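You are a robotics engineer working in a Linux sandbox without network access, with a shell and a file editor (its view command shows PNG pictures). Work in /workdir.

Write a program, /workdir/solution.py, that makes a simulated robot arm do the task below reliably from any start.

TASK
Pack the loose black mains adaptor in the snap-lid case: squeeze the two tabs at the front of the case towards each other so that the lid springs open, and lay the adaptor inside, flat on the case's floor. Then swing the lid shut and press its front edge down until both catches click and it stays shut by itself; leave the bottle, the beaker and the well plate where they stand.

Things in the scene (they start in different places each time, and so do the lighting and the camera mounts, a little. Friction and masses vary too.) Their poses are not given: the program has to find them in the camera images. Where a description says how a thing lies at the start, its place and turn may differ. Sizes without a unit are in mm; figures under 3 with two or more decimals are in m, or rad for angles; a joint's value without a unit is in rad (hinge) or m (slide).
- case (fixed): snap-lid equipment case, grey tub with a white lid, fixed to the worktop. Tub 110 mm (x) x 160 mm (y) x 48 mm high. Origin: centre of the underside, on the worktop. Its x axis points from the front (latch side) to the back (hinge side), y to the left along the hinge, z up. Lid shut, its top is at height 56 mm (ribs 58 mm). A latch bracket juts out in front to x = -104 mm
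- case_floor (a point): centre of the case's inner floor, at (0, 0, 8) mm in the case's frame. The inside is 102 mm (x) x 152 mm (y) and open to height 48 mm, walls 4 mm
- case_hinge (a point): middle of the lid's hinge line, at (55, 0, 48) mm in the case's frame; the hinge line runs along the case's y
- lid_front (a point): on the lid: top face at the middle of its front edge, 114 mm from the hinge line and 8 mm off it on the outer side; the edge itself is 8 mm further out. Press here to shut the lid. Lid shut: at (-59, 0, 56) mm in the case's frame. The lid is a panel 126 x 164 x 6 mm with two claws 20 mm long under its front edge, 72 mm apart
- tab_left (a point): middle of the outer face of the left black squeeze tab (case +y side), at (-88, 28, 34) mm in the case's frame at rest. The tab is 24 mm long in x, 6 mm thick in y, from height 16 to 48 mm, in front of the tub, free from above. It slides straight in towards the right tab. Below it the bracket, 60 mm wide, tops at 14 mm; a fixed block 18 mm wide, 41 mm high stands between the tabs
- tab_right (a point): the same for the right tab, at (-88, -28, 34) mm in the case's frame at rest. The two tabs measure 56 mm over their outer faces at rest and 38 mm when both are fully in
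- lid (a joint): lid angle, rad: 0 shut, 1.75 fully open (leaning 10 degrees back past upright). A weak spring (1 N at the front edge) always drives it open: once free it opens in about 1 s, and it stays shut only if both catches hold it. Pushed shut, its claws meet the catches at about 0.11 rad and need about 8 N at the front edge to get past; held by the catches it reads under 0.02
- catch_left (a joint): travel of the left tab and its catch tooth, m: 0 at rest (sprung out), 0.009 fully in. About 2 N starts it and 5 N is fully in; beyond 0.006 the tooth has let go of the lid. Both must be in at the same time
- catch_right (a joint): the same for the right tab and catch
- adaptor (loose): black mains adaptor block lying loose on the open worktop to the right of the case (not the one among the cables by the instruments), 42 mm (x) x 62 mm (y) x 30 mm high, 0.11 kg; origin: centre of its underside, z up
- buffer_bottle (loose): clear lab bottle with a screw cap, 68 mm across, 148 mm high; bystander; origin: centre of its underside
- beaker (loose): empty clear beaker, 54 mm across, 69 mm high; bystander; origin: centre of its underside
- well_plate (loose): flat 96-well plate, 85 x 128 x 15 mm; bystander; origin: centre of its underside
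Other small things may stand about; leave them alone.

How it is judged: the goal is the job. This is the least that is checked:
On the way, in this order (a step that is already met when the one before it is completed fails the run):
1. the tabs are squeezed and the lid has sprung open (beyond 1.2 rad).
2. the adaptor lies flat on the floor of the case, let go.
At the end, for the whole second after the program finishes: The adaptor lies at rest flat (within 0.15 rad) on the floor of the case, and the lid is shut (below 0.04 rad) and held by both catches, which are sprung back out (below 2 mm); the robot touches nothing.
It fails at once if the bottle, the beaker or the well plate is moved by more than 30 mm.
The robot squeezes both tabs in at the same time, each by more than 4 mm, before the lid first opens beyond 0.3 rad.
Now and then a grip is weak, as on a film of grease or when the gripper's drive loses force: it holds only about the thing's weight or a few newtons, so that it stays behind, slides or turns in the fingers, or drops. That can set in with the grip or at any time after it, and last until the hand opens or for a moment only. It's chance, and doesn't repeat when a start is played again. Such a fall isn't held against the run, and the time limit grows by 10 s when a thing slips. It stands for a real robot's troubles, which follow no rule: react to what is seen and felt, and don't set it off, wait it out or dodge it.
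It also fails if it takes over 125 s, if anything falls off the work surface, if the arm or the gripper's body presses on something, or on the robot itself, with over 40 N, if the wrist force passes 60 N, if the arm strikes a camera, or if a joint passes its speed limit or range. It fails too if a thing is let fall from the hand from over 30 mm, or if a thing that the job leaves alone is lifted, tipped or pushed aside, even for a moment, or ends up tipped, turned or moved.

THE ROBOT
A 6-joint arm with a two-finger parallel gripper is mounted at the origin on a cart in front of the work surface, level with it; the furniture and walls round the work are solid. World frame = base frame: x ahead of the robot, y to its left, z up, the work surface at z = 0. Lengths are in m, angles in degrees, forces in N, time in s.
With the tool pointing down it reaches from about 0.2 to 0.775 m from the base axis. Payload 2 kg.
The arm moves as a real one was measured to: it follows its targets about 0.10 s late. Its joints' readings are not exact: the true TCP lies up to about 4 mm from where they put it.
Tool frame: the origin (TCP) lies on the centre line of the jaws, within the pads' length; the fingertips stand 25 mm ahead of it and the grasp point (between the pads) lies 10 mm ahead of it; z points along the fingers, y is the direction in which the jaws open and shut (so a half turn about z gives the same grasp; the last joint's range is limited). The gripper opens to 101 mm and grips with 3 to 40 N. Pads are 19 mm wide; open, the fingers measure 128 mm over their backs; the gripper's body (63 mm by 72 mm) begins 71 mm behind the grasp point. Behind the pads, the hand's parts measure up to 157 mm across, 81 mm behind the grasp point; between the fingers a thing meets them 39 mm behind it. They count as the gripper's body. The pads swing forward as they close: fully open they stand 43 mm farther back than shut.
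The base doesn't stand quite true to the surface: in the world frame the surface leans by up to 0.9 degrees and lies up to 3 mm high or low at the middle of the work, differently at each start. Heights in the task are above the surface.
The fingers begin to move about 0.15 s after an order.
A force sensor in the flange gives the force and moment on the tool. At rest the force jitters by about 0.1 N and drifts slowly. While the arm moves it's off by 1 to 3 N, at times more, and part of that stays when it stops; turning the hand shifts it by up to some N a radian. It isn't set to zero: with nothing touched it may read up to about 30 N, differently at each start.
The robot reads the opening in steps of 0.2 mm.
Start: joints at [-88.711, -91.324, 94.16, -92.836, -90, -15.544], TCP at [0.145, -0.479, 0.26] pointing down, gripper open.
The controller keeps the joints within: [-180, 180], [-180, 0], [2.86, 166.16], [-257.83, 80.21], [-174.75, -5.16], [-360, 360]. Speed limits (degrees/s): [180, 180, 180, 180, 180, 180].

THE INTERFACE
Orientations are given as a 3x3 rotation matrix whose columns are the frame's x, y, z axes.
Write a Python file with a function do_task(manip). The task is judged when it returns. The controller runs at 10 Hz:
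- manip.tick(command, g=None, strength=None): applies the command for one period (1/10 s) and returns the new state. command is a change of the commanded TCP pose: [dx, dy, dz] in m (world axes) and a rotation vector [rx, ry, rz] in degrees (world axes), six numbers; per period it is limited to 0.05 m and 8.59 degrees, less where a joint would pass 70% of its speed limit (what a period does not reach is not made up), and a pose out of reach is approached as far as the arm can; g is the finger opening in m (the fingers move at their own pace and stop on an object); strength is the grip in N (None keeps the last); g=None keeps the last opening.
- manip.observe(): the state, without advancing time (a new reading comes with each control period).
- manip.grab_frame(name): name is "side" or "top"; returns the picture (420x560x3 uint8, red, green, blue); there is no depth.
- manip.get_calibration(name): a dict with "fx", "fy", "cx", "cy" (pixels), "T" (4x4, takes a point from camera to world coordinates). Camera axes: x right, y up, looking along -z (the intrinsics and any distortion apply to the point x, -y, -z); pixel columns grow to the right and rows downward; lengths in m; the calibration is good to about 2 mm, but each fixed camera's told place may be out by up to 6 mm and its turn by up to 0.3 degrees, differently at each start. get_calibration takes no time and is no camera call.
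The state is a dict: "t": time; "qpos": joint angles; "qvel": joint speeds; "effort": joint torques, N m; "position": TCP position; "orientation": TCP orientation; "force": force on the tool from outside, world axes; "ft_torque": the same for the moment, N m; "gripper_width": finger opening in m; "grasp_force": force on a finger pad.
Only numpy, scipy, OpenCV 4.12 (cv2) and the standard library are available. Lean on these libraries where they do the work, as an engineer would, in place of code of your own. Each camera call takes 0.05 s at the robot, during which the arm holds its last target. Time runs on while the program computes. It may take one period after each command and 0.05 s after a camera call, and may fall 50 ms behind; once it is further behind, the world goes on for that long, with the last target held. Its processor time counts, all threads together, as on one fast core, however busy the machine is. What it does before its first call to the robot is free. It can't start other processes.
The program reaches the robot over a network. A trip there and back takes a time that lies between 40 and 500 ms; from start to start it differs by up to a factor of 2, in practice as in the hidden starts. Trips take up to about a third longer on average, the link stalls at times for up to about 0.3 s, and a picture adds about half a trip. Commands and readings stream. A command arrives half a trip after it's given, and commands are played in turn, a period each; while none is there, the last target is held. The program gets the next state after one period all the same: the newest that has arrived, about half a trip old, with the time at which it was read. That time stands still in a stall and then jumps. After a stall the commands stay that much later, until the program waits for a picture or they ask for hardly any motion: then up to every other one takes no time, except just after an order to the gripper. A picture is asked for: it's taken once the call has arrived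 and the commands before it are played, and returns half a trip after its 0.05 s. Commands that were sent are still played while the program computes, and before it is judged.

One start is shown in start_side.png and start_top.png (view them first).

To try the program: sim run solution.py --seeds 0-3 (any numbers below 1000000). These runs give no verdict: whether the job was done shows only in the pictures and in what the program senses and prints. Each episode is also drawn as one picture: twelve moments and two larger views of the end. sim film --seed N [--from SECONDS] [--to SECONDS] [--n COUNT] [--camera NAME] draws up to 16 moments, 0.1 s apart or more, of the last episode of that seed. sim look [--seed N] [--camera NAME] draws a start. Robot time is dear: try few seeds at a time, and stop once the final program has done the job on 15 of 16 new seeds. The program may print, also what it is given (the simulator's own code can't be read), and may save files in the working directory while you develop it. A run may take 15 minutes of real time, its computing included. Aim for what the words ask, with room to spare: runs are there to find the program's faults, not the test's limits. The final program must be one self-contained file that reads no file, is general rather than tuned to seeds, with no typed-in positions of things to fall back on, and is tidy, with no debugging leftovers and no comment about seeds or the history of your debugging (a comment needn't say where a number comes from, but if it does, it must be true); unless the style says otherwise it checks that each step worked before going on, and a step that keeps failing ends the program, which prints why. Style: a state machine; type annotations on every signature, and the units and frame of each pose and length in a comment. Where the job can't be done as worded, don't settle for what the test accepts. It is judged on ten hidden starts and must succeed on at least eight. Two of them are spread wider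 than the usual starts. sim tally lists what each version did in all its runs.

View /workdir/start_side.png

View /workdir/start_top.png

```bash
cd /workdir; ls -la; sim --help; sim run --help; sim look --help; sim film --help; nproc; python3 -c "import sys,numpy,scipy,cv2;print(sys.version,numpy.__version__,scipy.__version__)"
```

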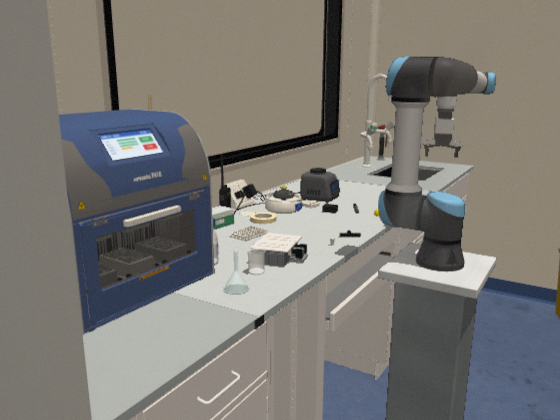

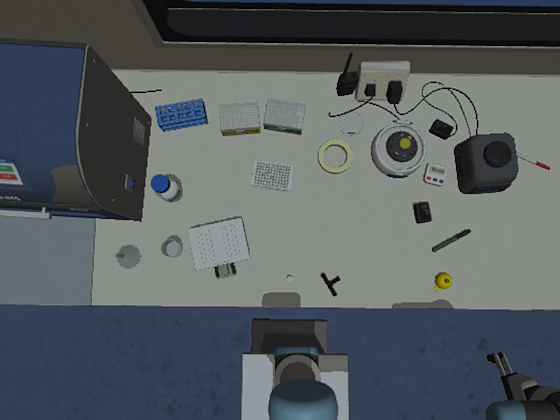

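```text
total 660
drwxr-xr-x  3 agent agent   4096 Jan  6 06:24 .
drwxr-xr-x 23 root  root    4096 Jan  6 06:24 ..
drwxr-xr-x  2 agent agent   4096 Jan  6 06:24 pics
-rw-r--r--  1 agent agent 352266 Jan  1  1970 start_side.png
-rw-r--r--  1 agent agent 306199 Jan  1  1970 start_top.png
usage: sim [-h] {run,look,film,tally} ...

positional arguments:
  {run,look,film,tally}

options:
  -h, --help            show this help message and exit
usage: sim run [-h] [--seeds SEEDS] [--film] program

positional arguments:
  program

options:
  -h, --help     show this help message and exit
  --seeds SEEDS
  --film
usage: sim look [-h] [--seed SEED] [--camera CAMERA]

options:
  -h, --help       show this help message and exit
  --seed SEED
  --camera CAMERA
usage: sim film [-h] [--seed SEED] [--from START] [--to STOP] [--n N]
                [--camera CAMERA]

options:
  -h, --help       show this help message and exit
  --seed SEED
  --from START
  --to STOP
  --n N
  --camera CAMERA
4
3.13.15 (main, Aug  5 2026, 12:25:43) [GCC 15.3.0] 2.3.5 1.16.1
```

```bash
cd /workdir; mkdir -p d; cat > probe.py <<'E'
import numpy as np, pickle, time, os
def do_task(manip):
    s=manip.observe(); print(s)
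    out={'s':s}
    for n in ('top','side'):
        out[n+'c']=manip.get_calibration(n); print(out[n+'c'])
        out[n]=[manip.grab_frame(n) for i in range(3)]
        print(manip.observe()['t'])
    k=len(os.listdir('d'))
    pickle.dump(out,open(f'd/p{k}_{int(time.time()*1000)%100000}.pkl','wb'))
E
time sim run probe.py --seeds 0-1; ls d pics; sim look --seed 2; sim look --seed 2 --camera top; sim tally
```

```text
seed 0: ran (3.7 s)
  peaks (forces smoothed over 0.04 s; joint_speed as a share of its limit): {'wrist_N': 0.02, 'joint_speed': 0.0}
  printed:
    {'t': 0.0, 'qpos': array([-88.71105542, -91.32374297,  94.15988405, -92.83635155,
           -90.00021046, -15.54480335]), 'qvel': array([ 0.02506335, -0.00932398, -0.03758553, -0.01222763, -0.056168  ,
           -0.01633399]), 'effort': array([-1.16527543e-01, -2.11502283e+01, -2.25334320e+01, -2.42424450e+00,
           -5.09014031e-03,  5.18820003e-03]), 'position': array([ 0.14480059, -0.47856668,  0.25999387]), 'orientation': array([[ 2.89595620e-01, -9.57149088e-01, -3.58964901e-06],
           [-9.57149088e-01, -2.89595620e-01, -3.75490232e-06],
           [ 2.55445470e-06,  4.52323254e-06, -1.00000000e+00]]), 'force': array([  6.937243  ,  13.34027627, -22.34540186]), 'ft_torque': array([ 0.4515873 , -0.02297205,  0.12705158]), 'grasp_force': 0.0, 'gripper_width': 0.100793}
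    {'fx': 445.5564645379174, 'fy': 445.5564645379174, 'cx': 282.1545543350483, 'cy': 220.81370611627062, 'T': array([[ 0.00264995,  0.99275224, -0.12014978,  0.40042848],
           [-0.99997605,  0.00186255, -0.0066653 ,  0.06306776],
           [-0.0063932 ,  0.12016456,  0.9927334 ,  1.37243817],
           [ 0.        ,  0.        ,  0.        ,  1.        ]])}
    1.075
    {'fx': 524.4324732504747, 'fy': 524.4324732504747, 'cx': 283.6779328492852, 'cy': 215.08387649518352, 'T': array([[-0.86578688,  0.12982063, -0.48328013, -0.40029766],
           [-0.50006126, -0.26064965,  0.82583321,  1.64827704],
           [-0.0187566 ,  0.95666523,  0.29058531,  0.62625153],
           [ 0.        ,  0.        ,  0.        ,  1.        ]])}
    2.2667
seed 1: ran (4.82 s)
  peaks (forces smoothed over 0.04 s; joint_speed as a share of its limit): {'wrist_N': 0.03, 'joint_speed': 0.0}
  printed:
    {'t': 0.0, 'qpos': array([-88.71105542, -91.32374297,  94.15988405, -92.83635155,
           -90.00021046, -15.5441158 ]), 'qvel': array([ 0.00509767, -0.0003887 , -0.03278905,  0.007252  ,  0.05566143,
            0.03892211]), 'effort': array([ 2.96182016e-01, -2.15364589e+01, -2.25023951e+01, -2.40713965e+00,
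            3.08354356e-02,  1.22250612e-02]), 'position': array([ 0.14480059, -0.47856668,  0.25999387]), 'orientation': array([[ 2.89584134e-01, -9.57152563e-01, -3.58964901e-06],
           [-9.57152563e-01, -2.89584134e-01, -3.75490232e-06],
           [ 2.55450898e-06,  4.52320189e-06, -1.00000000e+00]]), 'force': array([  1.988493  , -12.71275846,  -5.76193141]), 'ft_torque': array([ 0.03612204, -0.00641951,  0.03471701]), 'grasp_force': 0.0, 'gripper_width': 0.100793}
    {'fx': 445.5564645379174, 'fy': 445.5564645379174, 'cx': 282.1545543350483, 'cy': 220.81370611627062, 'T': array([[-0.01916581,  0.99631824, -0.08356216,  0.41681343],
           [-0.99979916, -0.01860871,  0.00744064,  0.06495708],
           [ 0.00585826,  0.08368798,  0.99647479,  1.36673501],
           [ 0.        ,  0.        ,  0.        ,  1.        ]])}
    1.575
    {'fx': 524.4324732504747, 'fy': 524.4324732504747, 'cx': 283.6779328492852, 'cy': 215.08387649518352, 'T': array([[-0.87181051,  0.15125943, -0.46590451, -0.37494399],
           [-0.48982739, -0.26153993,  0.83166459,  1.65896494],
           [ 0.00394448,  0.95326673,  0.30210427,  0.64328095],
           [ 0.        ,  0.        ,  0.        ,  1.        ]])}
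    3.3083
2 run
d:
p0_73058.pkl
p1_74088.pkl

pics:
picture: /workdir/pics/look_1.png
picture: /workdir/pics/look_2.png
version 1, probe.py: 2 runs, on seeds 0-1; peak wrist force 0 N, highest fall 0 mm, largest shift of a thing to be left alone 0 mm
The program as it stands hasn't run.

real	0m10.592s
user	0m0.033s
sys	0m0.009s
```

View /workdir/pics/look_1.png

View /workdir/pics/look_2.png

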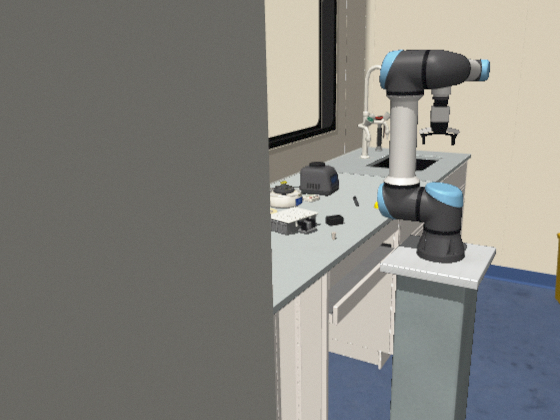

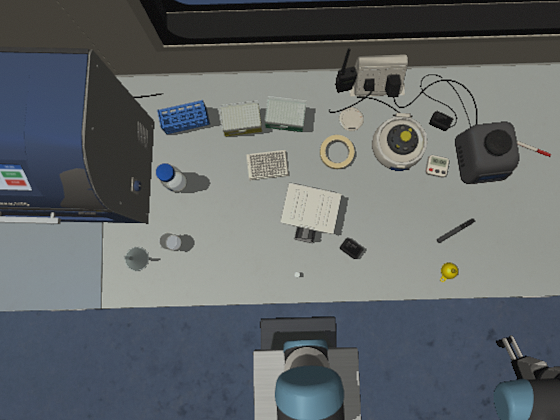

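```bash
cd /workdir; mkdir -p looks; for s in $(seq 0 23); do for c in top side; do p=$(sim look --seed $s --camera $c | awk '{print $2}'); mv $p looks/${c}_$s.png; done; done; sim tally
cat > mont.py <<'E'
import cv2,numpy as np
def grid(ims,n):
    while len(ims)%n: ims.append(ims[0]*0)
    return np.vstack([np.hstack(ims[i:i+n]) for i in range(0,len(ims),n)])
if __name__=='__main__':
    cv2.imwrite('m_top.png',grid([cv2.imread(f'looks/top_{s}.png')[90:330,100:520] for s in range(24)],4))
    cv2.imwrite('m_side.png',grid([cv2.imread(f'looks/side_{s}.png')[130:330,150:450] for s in range(24)],6))
E
python3 mont.py
```

View /workdir/m_top.png

View /workdir/m_side.png

```text
version 1, probe.py: 2 runs, on seeds 0-1; peak wrist force 0 N, highest fall 0 mm, largest shift of a thing to be left alone 0 mm
The program as it stands hasn't run.
```

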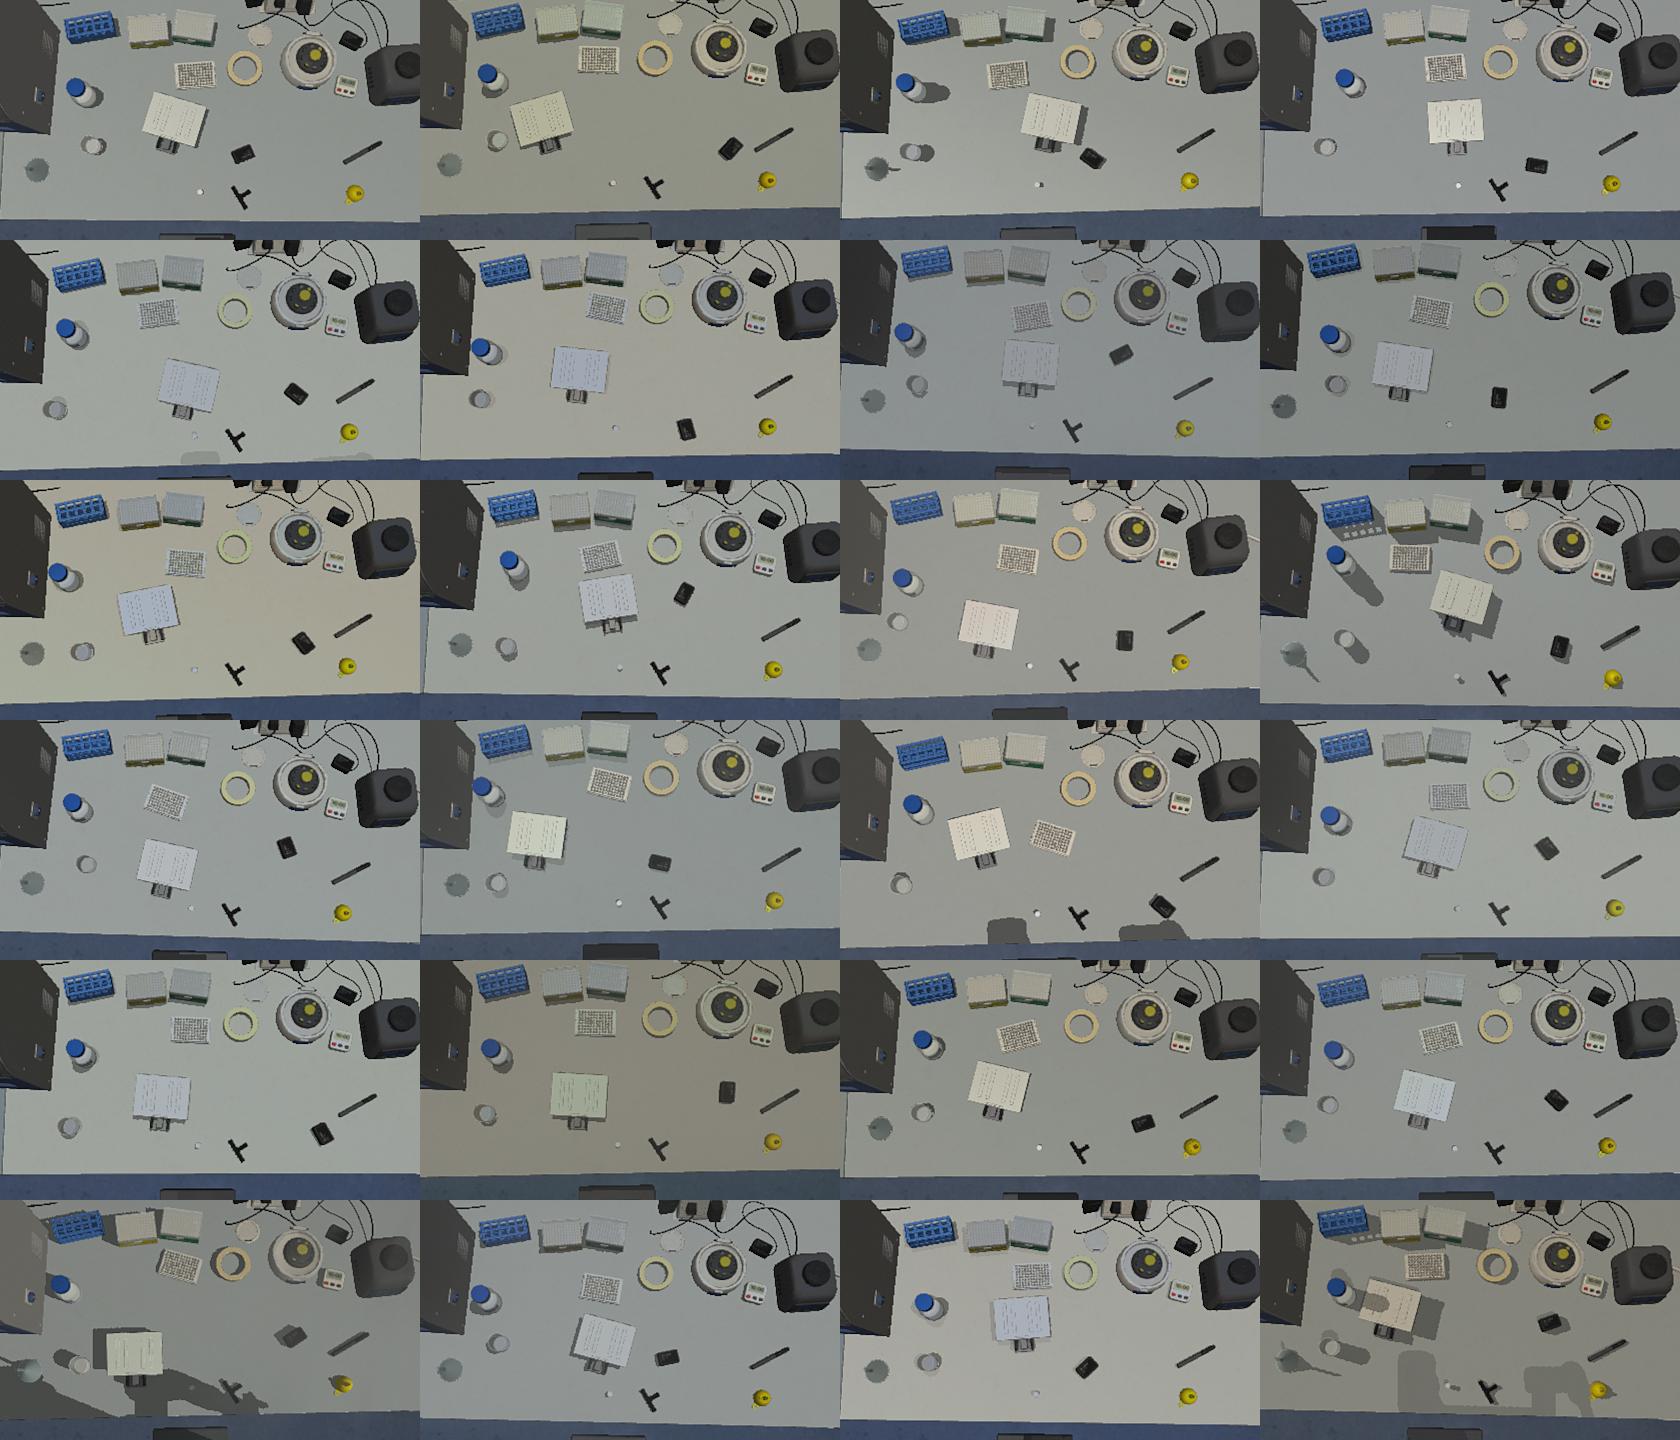

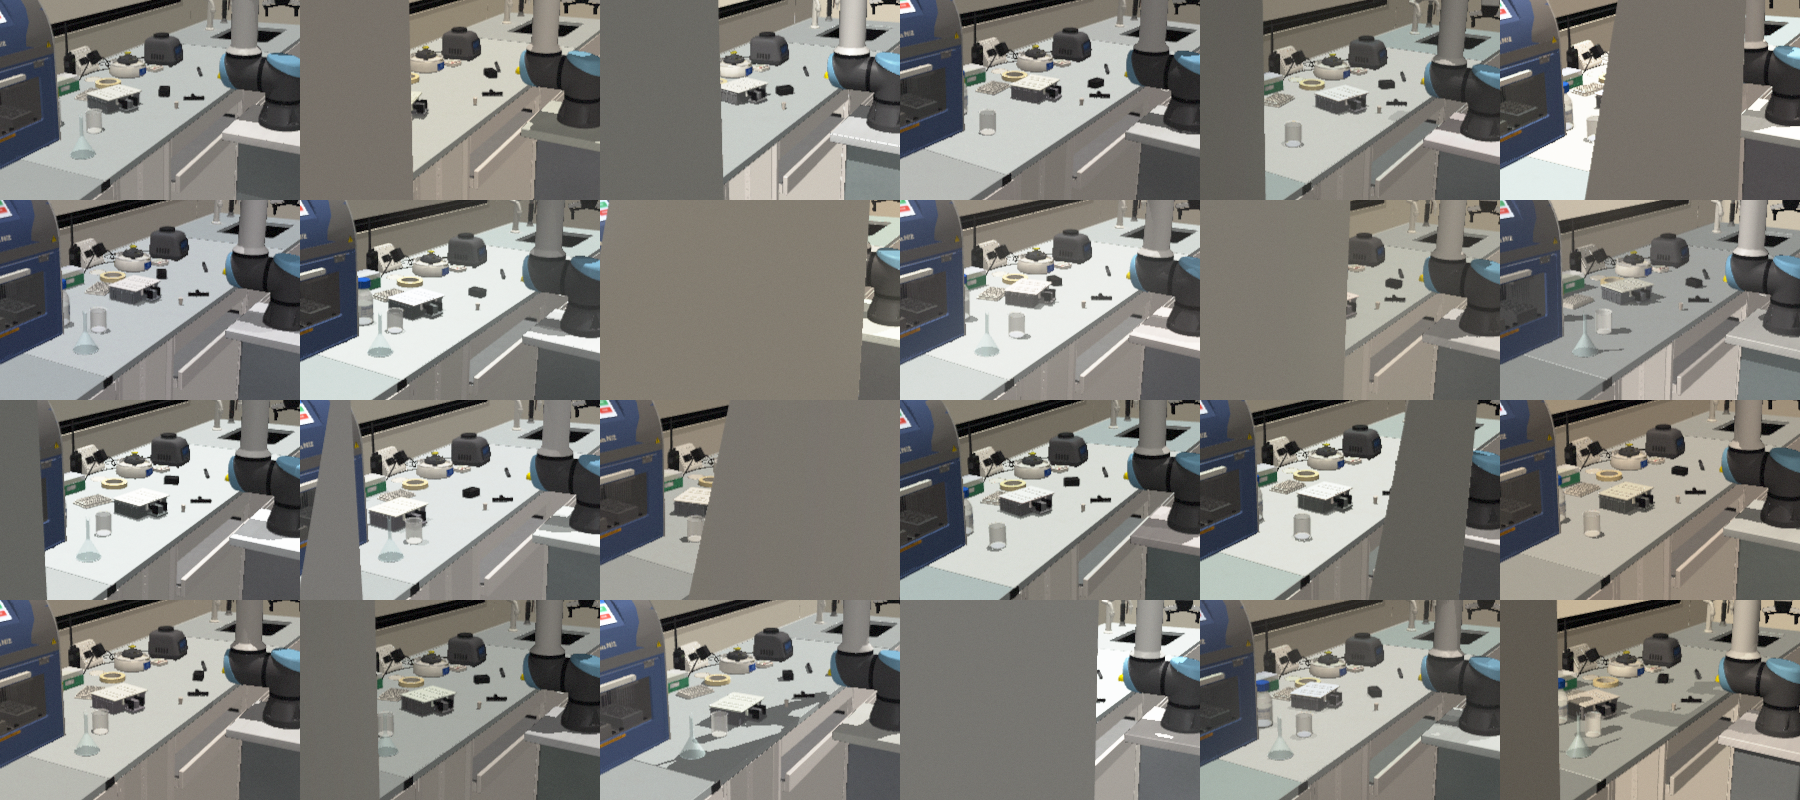

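```bash
cd /workdir; cat > z.py <<'E'
import cv2,numpy as np,pickle,glob
from mont import grid
P={0:(275,210,343,244),3:(295,210,377,255),6:(290,215,381,204),20:(235,243,391,226),23:(230,200,390,213),11:(302,206,399,256),4:(289,235,396,243),2:(312,210,353,248)}
ims=[]
for s,(a,b,c,d) in P.items():
    im=cv2.imread(f'looks/top_{s}.png')
    ims.append(cv2.resize(im[b-40:b+50,a-45:a+45],None,fx=5,fy=5,interpolation=cv2.INTER_CUBIC))
for s,(a,b,c,d) in P.items():
    im=cv2.imread(f'looks/top_{s}.png')
    ims.append(cv2.resize(im[d-22:d+23,c-22:c+23],None,fx=10,fy=10,interpolation=cv2.INTER_NEAREST))
cv2.imwrite('m.png',grid(ims,4))
for f in sorted(glob.glob('d/p*')):
    o=pickle.load(open(f,'rb')); t=np.array(o['top']).astype(float); print((t[0]-t[1]).std(), t.mean((1,2,3)))
    s=int(f[3]); print(np.abs(t[0][...,::-1]-cv2.imread(f'looks/top_{s}.png')).mean())
E
python3 z.py
```

View /workdir/m.png

```text
1.3990778223482478 [102.85223639 102.85291808 102.85005385]
1.0009764739229026
1.3827905597676844 [99.55442602 99.55369898 99.55646684]
1.0013194444444444
```

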